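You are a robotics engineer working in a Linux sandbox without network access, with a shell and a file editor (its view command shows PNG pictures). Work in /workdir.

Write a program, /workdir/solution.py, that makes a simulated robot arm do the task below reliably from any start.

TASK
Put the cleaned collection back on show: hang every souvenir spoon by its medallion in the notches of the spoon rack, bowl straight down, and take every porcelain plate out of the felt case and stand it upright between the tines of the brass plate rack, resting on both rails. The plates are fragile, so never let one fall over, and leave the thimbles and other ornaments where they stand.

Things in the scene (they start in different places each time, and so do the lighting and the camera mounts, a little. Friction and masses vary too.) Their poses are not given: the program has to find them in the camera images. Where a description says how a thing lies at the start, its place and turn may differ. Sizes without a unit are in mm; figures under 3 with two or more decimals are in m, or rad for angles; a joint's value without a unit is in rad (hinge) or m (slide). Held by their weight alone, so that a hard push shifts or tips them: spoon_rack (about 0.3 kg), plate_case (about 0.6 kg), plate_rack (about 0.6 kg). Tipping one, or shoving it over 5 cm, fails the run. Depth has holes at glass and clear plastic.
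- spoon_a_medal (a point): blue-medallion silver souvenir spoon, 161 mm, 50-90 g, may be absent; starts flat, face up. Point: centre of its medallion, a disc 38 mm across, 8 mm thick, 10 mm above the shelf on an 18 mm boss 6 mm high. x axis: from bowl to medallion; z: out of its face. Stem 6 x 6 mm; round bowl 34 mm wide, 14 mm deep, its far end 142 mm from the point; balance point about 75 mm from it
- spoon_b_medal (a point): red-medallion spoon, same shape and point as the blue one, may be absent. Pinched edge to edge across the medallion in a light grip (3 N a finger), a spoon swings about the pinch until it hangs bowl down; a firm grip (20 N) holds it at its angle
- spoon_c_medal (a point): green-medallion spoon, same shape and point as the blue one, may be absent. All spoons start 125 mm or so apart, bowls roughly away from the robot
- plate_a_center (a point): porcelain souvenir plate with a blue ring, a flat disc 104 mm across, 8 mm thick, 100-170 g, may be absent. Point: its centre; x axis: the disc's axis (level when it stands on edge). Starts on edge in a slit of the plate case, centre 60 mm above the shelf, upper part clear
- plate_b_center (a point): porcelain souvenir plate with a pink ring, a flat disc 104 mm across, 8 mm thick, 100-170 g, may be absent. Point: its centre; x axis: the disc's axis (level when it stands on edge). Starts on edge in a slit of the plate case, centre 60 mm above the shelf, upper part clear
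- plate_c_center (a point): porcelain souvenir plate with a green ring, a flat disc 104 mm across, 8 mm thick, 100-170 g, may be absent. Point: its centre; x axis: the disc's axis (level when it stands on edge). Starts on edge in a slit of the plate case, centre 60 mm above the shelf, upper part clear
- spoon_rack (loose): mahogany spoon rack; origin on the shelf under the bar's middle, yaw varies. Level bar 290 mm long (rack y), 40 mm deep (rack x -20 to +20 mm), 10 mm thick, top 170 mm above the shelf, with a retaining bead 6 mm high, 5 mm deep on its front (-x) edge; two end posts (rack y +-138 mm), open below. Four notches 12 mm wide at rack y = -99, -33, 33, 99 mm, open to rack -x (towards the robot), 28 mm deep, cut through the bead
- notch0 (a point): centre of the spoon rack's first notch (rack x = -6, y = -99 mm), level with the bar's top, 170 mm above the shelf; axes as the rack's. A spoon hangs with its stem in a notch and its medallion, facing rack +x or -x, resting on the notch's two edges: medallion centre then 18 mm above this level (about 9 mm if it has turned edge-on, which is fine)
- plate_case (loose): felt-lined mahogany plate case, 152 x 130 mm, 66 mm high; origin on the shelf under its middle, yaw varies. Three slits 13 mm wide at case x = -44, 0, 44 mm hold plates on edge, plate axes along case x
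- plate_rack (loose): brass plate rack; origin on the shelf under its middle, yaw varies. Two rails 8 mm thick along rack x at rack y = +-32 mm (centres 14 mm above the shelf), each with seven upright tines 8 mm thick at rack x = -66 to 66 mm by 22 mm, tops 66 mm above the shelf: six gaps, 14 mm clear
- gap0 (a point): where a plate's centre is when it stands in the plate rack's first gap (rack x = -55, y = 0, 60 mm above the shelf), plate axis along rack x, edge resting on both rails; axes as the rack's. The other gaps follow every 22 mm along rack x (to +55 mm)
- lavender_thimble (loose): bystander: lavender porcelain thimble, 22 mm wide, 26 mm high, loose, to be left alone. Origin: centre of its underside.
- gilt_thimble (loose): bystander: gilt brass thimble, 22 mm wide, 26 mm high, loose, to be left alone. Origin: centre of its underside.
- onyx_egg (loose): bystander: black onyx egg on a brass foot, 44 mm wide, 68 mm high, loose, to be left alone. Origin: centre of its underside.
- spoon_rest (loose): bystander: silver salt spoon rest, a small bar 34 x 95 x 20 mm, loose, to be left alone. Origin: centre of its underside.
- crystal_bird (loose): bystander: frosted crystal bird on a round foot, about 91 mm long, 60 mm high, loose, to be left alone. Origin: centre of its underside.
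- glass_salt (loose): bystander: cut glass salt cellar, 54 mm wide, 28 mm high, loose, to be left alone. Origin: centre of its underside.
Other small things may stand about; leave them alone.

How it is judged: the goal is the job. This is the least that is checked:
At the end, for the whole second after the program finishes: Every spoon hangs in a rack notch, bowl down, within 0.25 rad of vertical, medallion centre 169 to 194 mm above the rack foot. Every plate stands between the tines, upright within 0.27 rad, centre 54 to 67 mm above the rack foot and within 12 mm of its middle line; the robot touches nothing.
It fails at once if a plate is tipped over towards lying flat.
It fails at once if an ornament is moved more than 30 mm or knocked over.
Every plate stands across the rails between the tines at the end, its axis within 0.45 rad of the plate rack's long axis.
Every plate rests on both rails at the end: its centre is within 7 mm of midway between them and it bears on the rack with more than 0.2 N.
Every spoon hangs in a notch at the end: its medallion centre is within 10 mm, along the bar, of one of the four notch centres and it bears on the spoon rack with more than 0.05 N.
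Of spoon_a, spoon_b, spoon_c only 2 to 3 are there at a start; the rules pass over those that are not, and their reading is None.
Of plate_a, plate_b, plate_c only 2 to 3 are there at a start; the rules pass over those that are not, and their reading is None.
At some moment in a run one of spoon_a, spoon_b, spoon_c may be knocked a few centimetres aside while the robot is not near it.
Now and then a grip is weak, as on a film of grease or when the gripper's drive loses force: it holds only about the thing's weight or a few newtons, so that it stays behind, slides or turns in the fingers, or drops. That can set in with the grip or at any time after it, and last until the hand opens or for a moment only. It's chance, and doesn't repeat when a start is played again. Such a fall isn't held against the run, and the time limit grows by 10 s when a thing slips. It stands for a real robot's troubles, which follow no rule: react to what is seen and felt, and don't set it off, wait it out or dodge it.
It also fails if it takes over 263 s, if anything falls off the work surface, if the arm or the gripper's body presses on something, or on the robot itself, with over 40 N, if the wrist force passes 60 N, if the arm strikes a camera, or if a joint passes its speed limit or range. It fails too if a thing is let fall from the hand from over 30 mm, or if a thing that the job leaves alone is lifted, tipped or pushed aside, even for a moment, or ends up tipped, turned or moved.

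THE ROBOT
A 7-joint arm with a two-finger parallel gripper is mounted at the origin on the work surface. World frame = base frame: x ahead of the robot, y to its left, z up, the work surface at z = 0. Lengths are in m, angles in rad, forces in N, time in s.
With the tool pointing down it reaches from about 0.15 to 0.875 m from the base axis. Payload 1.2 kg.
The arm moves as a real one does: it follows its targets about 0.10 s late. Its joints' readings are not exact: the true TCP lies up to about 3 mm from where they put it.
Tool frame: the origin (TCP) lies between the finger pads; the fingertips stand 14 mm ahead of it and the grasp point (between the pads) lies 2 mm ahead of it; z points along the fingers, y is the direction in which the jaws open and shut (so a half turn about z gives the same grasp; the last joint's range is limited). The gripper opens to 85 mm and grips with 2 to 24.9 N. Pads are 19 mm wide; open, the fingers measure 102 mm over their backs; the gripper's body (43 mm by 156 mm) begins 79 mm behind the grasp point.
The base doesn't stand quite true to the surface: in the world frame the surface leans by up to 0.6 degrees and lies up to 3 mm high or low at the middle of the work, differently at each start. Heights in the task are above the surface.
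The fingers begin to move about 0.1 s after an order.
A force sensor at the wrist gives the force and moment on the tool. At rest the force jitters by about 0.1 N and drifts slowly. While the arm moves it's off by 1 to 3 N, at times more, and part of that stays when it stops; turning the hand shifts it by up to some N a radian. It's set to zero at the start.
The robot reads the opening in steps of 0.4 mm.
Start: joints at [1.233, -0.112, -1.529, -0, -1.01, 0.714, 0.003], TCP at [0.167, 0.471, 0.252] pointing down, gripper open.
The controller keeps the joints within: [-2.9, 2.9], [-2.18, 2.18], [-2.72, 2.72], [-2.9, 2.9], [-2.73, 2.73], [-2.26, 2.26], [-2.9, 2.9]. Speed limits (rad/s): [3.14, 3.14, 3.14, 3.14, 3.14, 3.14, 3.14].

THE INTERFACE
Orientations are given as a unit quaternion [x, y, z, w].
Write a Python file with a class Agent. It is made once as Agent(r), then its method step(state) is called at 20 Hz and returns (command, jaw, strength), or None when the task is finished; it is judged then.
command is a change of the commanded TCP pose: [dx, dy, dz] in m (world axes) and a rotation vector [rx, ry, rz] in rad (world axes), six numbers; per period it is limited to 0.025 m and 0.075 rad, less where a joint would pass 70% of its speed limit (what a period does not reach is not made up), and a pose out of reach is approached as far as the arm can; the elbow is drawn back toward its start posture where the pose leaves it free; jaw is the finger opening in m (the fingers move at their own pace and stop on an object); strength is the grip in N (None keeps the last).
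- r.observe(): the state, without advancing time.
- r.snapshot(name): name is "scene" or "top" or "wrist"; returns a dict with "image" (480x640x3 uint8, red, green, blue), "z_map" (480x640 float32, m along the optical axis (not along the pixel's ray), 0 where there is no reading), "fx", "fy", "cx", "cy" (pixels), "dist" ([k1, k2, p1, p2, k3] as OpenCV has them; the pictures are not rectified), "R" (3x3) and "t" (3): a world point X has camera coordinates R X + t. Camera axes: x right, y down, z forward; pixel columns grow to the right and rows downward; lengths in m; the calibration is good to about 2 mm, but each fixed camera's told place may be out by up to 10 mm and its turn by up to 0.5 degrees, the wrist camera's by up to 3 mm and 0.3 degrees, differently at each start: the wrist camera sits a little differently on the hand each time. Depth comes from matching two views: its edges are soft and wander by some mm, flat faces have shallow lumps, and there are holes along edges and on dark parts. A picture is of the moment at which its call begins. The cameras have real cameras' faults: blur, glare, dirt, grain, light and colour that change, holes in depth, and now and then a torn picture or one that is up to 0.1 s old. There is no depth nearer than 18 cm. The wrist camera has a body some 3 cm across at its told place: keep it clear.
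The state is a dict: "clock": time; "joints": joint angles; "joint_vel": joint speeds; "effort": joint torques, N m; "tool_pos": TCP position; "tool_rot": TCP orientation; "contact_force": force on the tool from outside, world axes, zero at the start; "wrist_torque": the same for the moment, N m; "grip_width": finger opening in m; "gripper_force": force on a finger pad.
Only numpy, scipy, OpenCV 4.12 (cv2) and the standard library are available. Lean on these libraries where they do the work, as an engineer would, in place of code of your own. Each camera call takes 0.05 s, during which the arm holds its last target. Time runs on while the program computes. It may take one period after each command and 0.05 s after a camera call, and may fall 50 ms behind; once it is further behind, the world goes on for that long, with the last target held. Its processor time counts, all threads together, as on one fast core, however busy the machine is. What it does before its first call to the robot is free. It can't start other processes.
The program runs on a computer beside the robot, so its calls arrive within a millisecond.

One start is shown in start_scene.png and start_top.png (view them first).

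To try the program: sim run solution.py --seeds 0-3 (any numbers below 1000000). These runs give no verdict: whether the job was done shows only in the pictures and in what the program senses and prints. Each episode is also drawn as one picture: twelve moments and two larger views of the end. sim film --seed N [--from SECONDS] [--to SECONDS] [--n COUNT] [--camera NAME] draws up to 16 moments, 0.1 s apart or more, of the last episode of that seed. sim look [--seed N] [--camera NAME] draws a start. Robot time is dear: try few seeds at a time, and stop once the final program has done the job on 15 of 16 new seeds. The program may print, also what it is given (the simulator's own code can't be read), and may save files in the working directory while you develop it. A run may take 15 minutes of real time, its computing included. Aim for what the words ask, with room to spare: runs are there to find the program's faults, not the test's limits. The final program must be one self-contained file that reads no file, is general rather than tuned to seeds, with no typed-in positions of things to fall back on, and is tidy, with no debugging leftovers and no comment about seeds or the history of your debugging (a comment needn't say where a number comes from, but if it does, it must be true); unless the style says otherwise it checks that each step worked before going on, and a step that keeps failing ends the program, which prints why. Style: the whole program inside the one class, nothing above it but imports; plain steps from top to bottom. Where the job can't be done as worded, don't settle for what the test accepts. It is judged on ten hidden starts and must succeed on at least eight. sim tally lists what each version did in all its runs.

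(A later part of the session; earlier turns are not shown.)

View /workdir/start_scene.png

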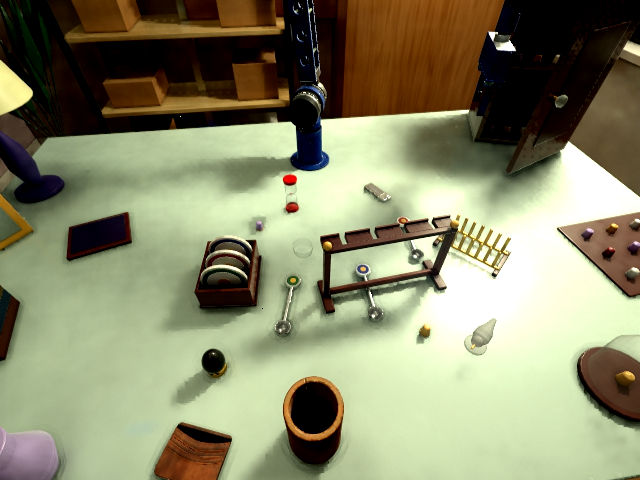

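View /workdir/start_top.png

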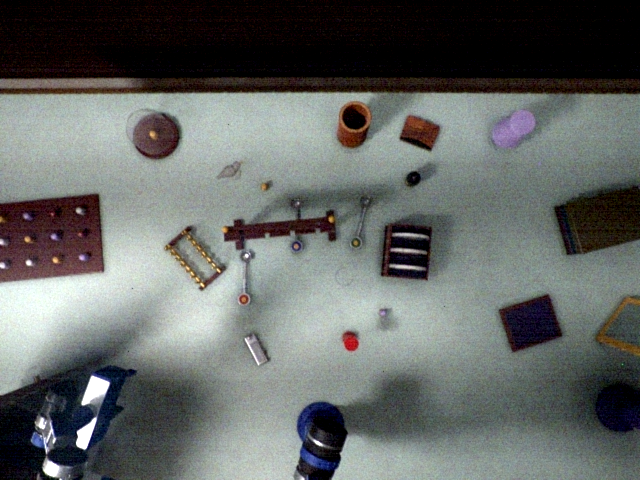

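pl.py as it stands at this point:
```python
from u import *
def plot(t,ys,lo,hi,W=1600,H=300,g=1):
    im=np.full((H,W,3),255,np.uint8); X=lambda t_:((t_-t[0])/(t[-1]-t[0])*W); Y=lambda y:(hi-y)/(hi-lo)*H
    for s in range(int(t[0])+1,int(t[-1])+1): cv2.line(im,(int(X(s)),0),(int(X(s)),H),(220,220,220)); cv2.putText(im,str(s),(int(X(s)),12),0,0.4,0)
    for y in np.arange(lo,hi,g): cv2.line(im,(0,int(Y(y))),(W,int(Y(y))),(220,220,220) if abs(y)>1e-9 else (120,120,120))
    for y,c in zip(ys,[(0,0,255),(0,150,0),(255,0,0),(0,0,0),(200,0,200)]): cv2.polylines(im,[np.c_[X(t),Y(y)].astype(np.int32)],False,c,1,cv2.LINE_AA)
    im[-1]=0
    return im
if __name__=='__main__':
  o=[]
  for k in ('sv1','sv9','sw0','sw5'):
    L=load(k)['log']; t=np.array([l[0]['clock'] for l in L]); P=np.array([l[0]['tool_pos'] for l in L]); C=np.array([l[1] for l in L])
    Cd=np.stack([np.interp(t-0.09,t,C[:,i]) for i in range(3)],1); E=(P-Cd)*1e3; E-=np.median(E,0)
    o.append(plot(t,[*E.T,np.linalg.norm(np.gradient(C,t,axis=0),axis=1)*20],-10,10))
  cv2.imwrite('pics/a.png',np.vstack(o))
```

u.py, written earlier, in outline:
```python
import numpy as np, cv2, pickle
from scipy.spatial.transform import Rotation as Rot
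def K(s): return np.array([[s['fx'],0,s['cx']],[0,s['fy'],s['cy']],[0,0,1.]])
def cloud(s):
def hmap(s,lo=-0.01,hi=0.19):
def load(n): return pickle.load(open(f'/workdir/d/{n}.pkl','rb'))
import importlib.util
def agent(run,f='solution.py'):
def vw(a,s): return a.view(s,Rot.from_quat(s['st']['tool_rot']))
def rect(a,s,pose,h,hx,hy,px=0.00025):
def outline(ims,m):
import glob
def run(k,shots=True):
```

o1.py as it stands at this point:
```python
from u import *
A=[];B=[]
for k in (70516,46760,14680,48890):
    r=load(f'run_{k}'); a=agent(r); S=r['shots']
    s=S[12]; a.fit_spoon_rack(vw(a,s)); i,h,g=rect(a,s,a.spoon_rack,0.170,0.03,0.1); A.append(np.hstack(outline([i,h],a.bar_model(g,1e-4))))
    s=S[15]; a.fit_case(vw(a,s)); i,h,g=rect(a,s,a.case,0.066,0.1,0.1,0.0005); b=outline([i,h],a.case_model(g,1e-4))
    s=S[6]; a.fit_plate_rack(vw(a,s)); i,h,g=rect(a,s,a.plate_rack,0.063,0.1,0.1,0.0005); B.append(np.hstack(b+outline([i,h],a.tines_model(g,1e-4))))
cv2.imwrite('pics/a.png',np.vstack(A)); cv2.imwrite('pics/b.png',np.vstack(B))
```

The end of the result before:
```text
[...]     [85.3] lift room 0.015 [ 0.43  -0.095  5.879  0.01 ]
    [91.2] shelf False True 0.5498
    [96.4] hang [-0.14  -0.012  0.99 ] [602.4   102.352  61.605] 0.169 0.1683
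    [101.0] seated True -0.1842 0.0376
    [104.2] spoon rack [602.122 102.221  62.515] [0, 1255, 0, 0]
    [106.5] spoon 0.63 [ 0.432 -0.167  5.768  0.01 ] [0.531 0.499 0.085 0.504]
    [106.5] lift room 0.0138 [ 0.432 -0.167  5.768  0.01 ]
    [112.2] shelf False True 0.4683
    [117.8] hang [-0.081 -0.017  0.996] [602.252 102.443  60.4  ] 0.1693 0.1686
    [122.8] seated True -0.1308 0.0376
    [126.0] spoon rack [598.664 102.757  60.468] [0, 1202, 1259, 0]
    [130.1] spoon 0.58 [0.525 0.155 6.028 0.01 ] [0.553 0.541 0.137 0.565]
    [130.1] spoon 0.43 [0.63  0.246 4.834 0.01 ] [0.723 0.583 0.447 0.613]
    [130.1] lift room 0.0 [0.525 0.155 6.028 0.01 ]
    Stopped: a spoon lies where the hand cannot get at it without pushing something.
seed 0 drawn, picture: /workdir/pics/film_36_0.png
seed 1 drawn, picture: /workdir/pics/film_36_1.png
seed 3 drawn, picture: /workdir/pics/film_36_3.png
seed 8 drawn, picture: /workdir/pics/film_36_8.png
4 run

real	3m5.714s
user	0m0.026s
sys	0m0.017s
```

```bash
cd /workdir; cat > pl2.py <<'E'
from pl import *
import sys
o=[]
for spec in sys.argv[1:]:
    k,t0,t1=spec.split(':'); L=[l for l in run(k,False)['log'] if float(t0)<=l[0]['clock']<=float(t1)]
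    t=np.array([l[0]['clock'] for l in L]); P=np.array([l[0]['tool_pos'] for l in L]); C=np.array([l[1] for l in L]); F=np.array([l[0]['contact_force'] for l in L])
    Cd=np.stack([np.interp(t-0.1,t,C[:,i]) for i in range(3)],1); E=(P-Cd)*1e3
    w=np.array([l[0]['grip_width'] for l in L]); g=np.array([l[0]['gripper_force'] for l in L])
    im=np.hstack([plot(t,[*E.T,(P[:,2]-P[:,2].min())*200-4],-4,4,800,260),plot(t,[*(F-F[:5].mean(0)).T,w*100-4,g/3-4],-4,5,800,260)]); cv2.putText(im,spec,(10,30),0,0.6,0); o.append(im)
cv2.imwrite('pics/a.png',np.vstack(o))
E
python3 pl2.py 61715:133:141 42454:102:109 94484:117.5:124.5 94484:52:57 21072:135:138.5 42454:94.5:99;  sim film --seed 1 --from 135.5 --to 138.5 --n 6 --camera wrist
```

View /workdir/pics/a.png

View /workdir/pics/part_2_1.png

```text
picture: /workdir/pics/part_2_1.png
```

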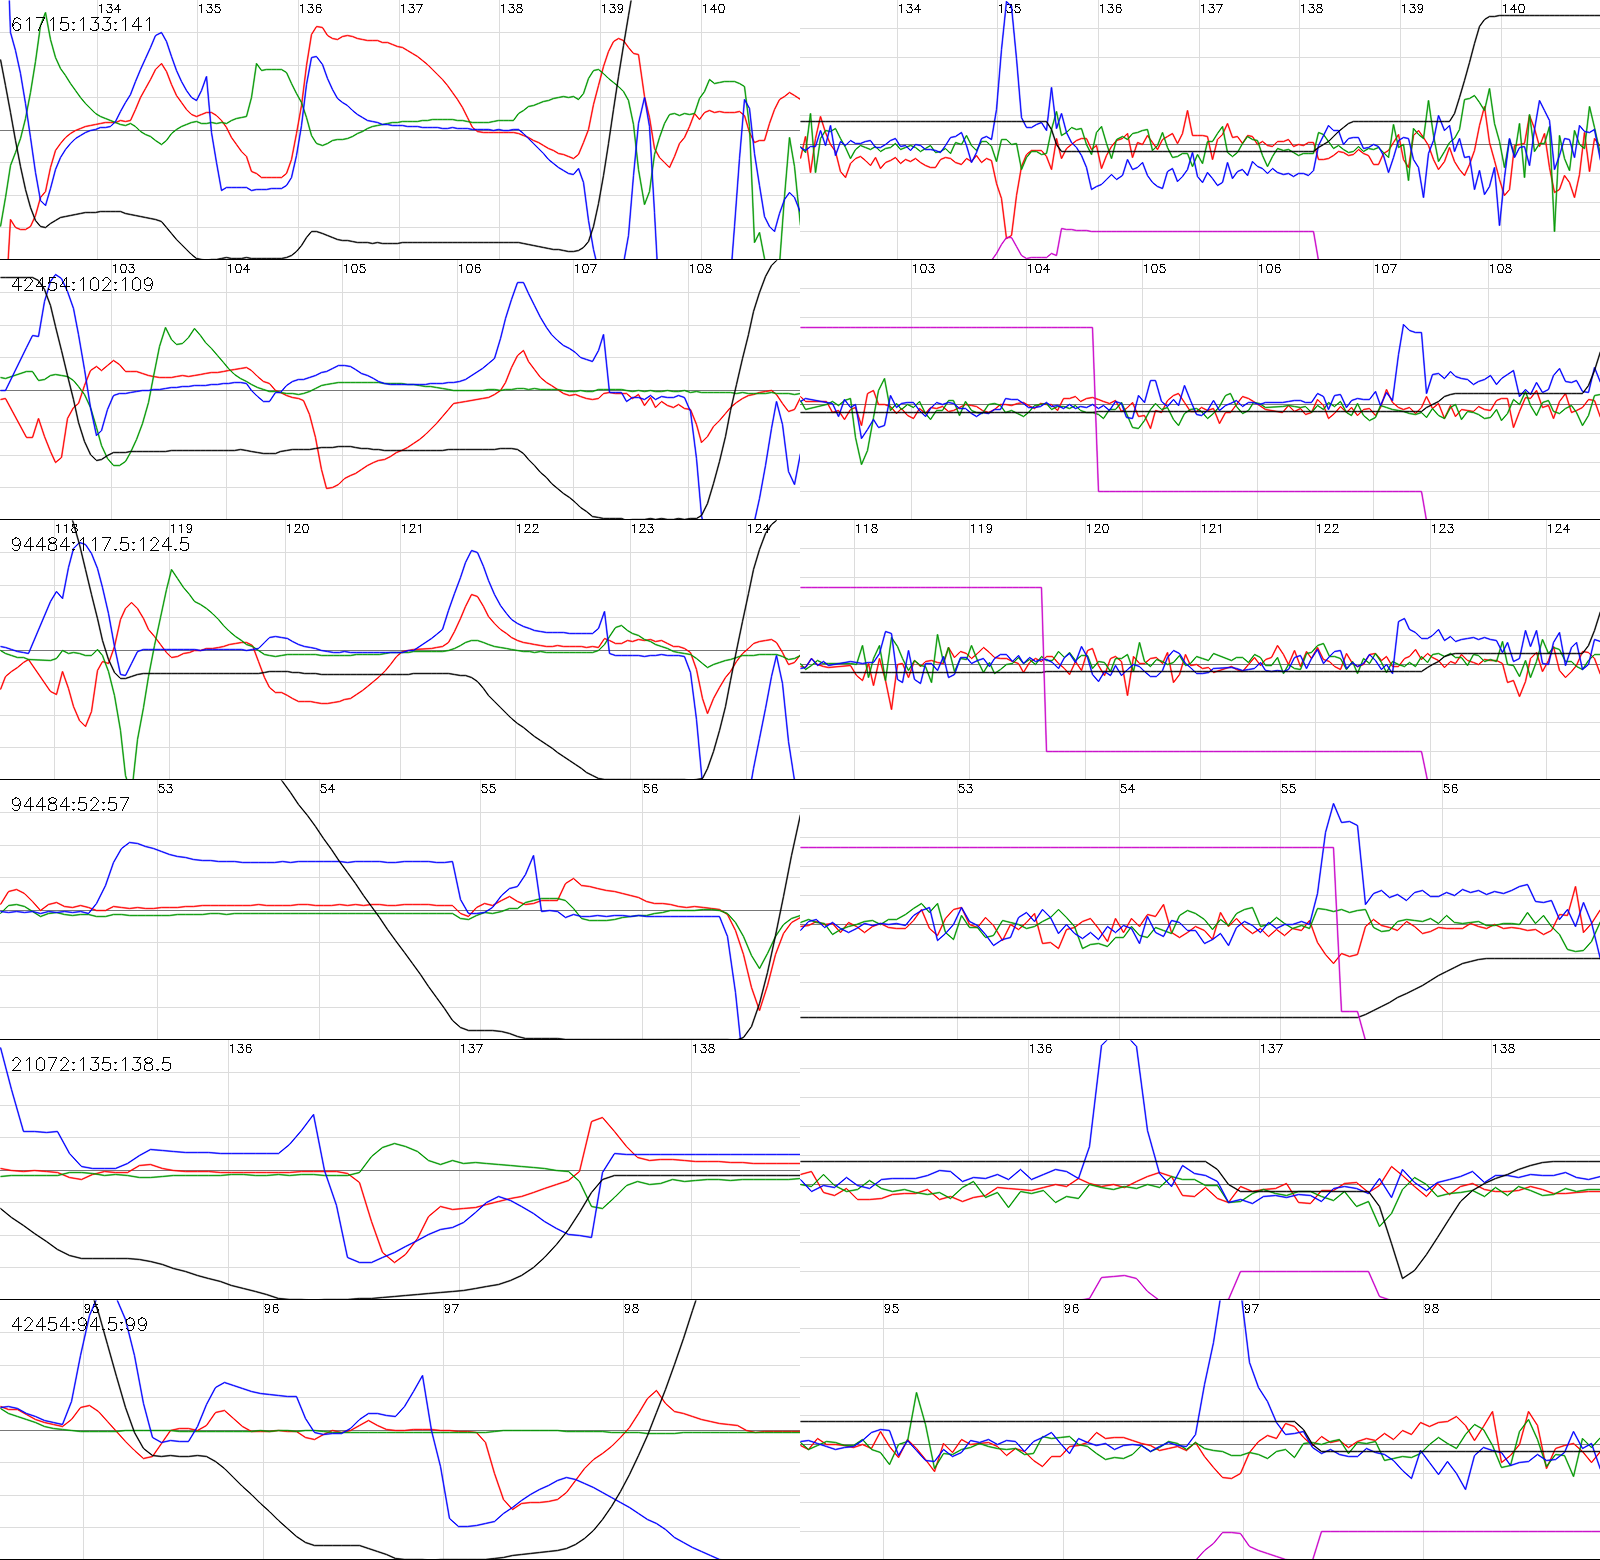

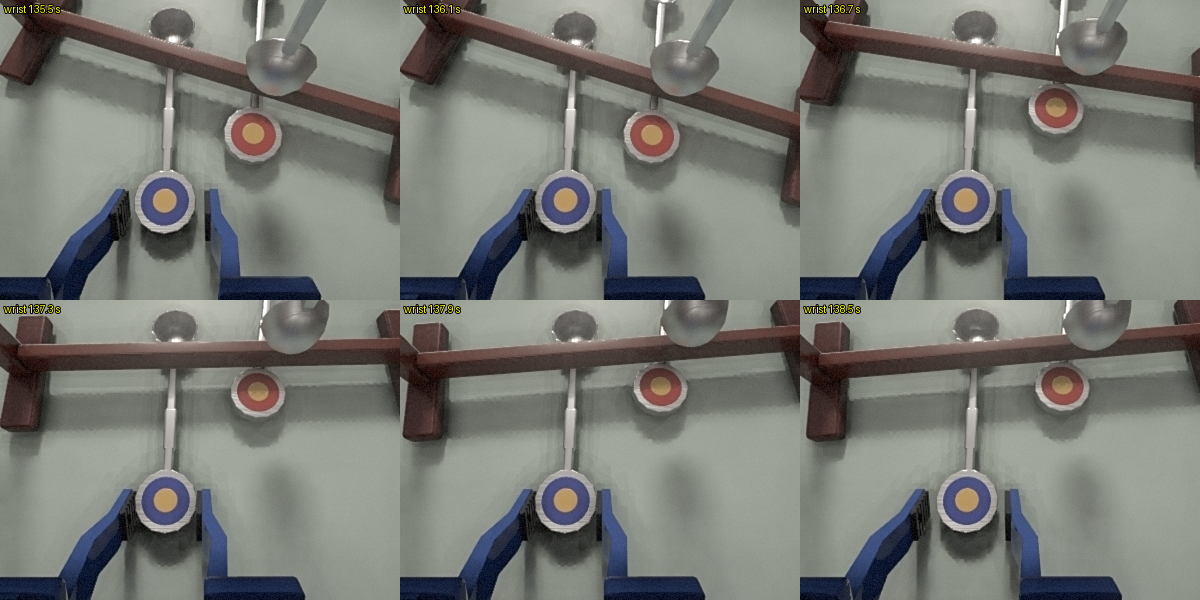

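```bash
cd /workdir; cat > exp2.txt <<'E'
    def run(self):
        yield from self.wait(1.2)
        self.pos, self.rot = self.tool()
        yield from self.survey()
        sp=min(self.spoons,key=lambda s:s[0])
        sp=yield from self.look_at_spoon(sp)
        self.note(self.spoon_rack,self.spoons)
        for lean,x,z in ((0.9,-0.09,0.035),(1.15,-0.06,0.03)):
            yield from self.travel(self.above(self.world([x,0.02],self.spoon_rack),z),self.spoon_rack[2],lean,height=0.25 if lean<1 else 0)
            self.look(); self.note(self.state['joints'])
E
cat solution.py dbg.txt exp2.txt > exp2.py; sim run exp2.py --seeds 1 | tee out2.txt; K=$(grep key out2.txt | awk '{print $2}'); python3 -c "
from u import *
r=run($K); S=r['shots']
cv2.imwrite('pics/a.png',np.vstack([cv2.resize((255*(s['image'][...,::-1]/s['image'].max())**0.7).astype(np.uint8),None,fx=2,fy=2,interpolation=cv2.INTER_CUBIC)[:760] for s in S[8:10]]))"
```

View /workdir/pics/a.png

```text
seed 1: ran (31.47 s, 2.52 s of it while the program computed)
  peaks (forces smoothed over 0.04 s; joint_speed as a share of its limit): {'wrist_N': 2.17, 'joint_speed': 0.66}
  printed:
    key 61715
    [14.7] spoon rack 0.7543 [ 0.54  -0.052 -0.105]
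    [14.7] plate case 0.9115 [ 0.384 -0.376 -0.803]
    [14.7] plate rack 0.5925 [0.536 0.404 0.593]
    [14.7] spoon 0.72 [ 0.467 -0.043  0.241  0.01 ] [0.3   0.652 0.637 0.624]
    [14.7] spoon 0.71 [0.483 0.162 0.262 0.01 ] [0.236 0.602 0.632 0.577]
    [14.7] spoon 0.67 [ 0.523 -0.088  0.118  0.01 ] [0.314 0.67  0.674 0.649]
    [20.2] spoon 0.57 [ 0.522 -0.089  0.12   0.01 ] [0.128 0.569 0.645 0.548]
    [20.2] spoon 0.56 [ 0.466 -0.044  0.244  0.01 ] [0.216 0.68  0.609 0.661]
    [20.2] spoon 0.37 [ 0.523 -0.088  5.11   0.01 ] [0.785 0.624 0.439 0.637]
    [20.2] [ 0.544 -0.054 -0.078] [array([0.483, 0.162, 0.262, 0.01 ]), array([ 0.523, -0.088,  0.118,  0.01 ]), array([ 0.466, -0.044,  0.244,  0.01 ])]
    [26.9] [ 0.093 -0.875 -2.707 -0.322 -0.79  -0.353  0.401]
    [30.0] [-0.066 -0.602 -2.714  0.081 -0.734 -0.855 -0.078]
    Done: 0 plates stand and 0 spoons hang.
seed 1 drawn, picture: /workdir/pics/film_37_1.png
1 run
```

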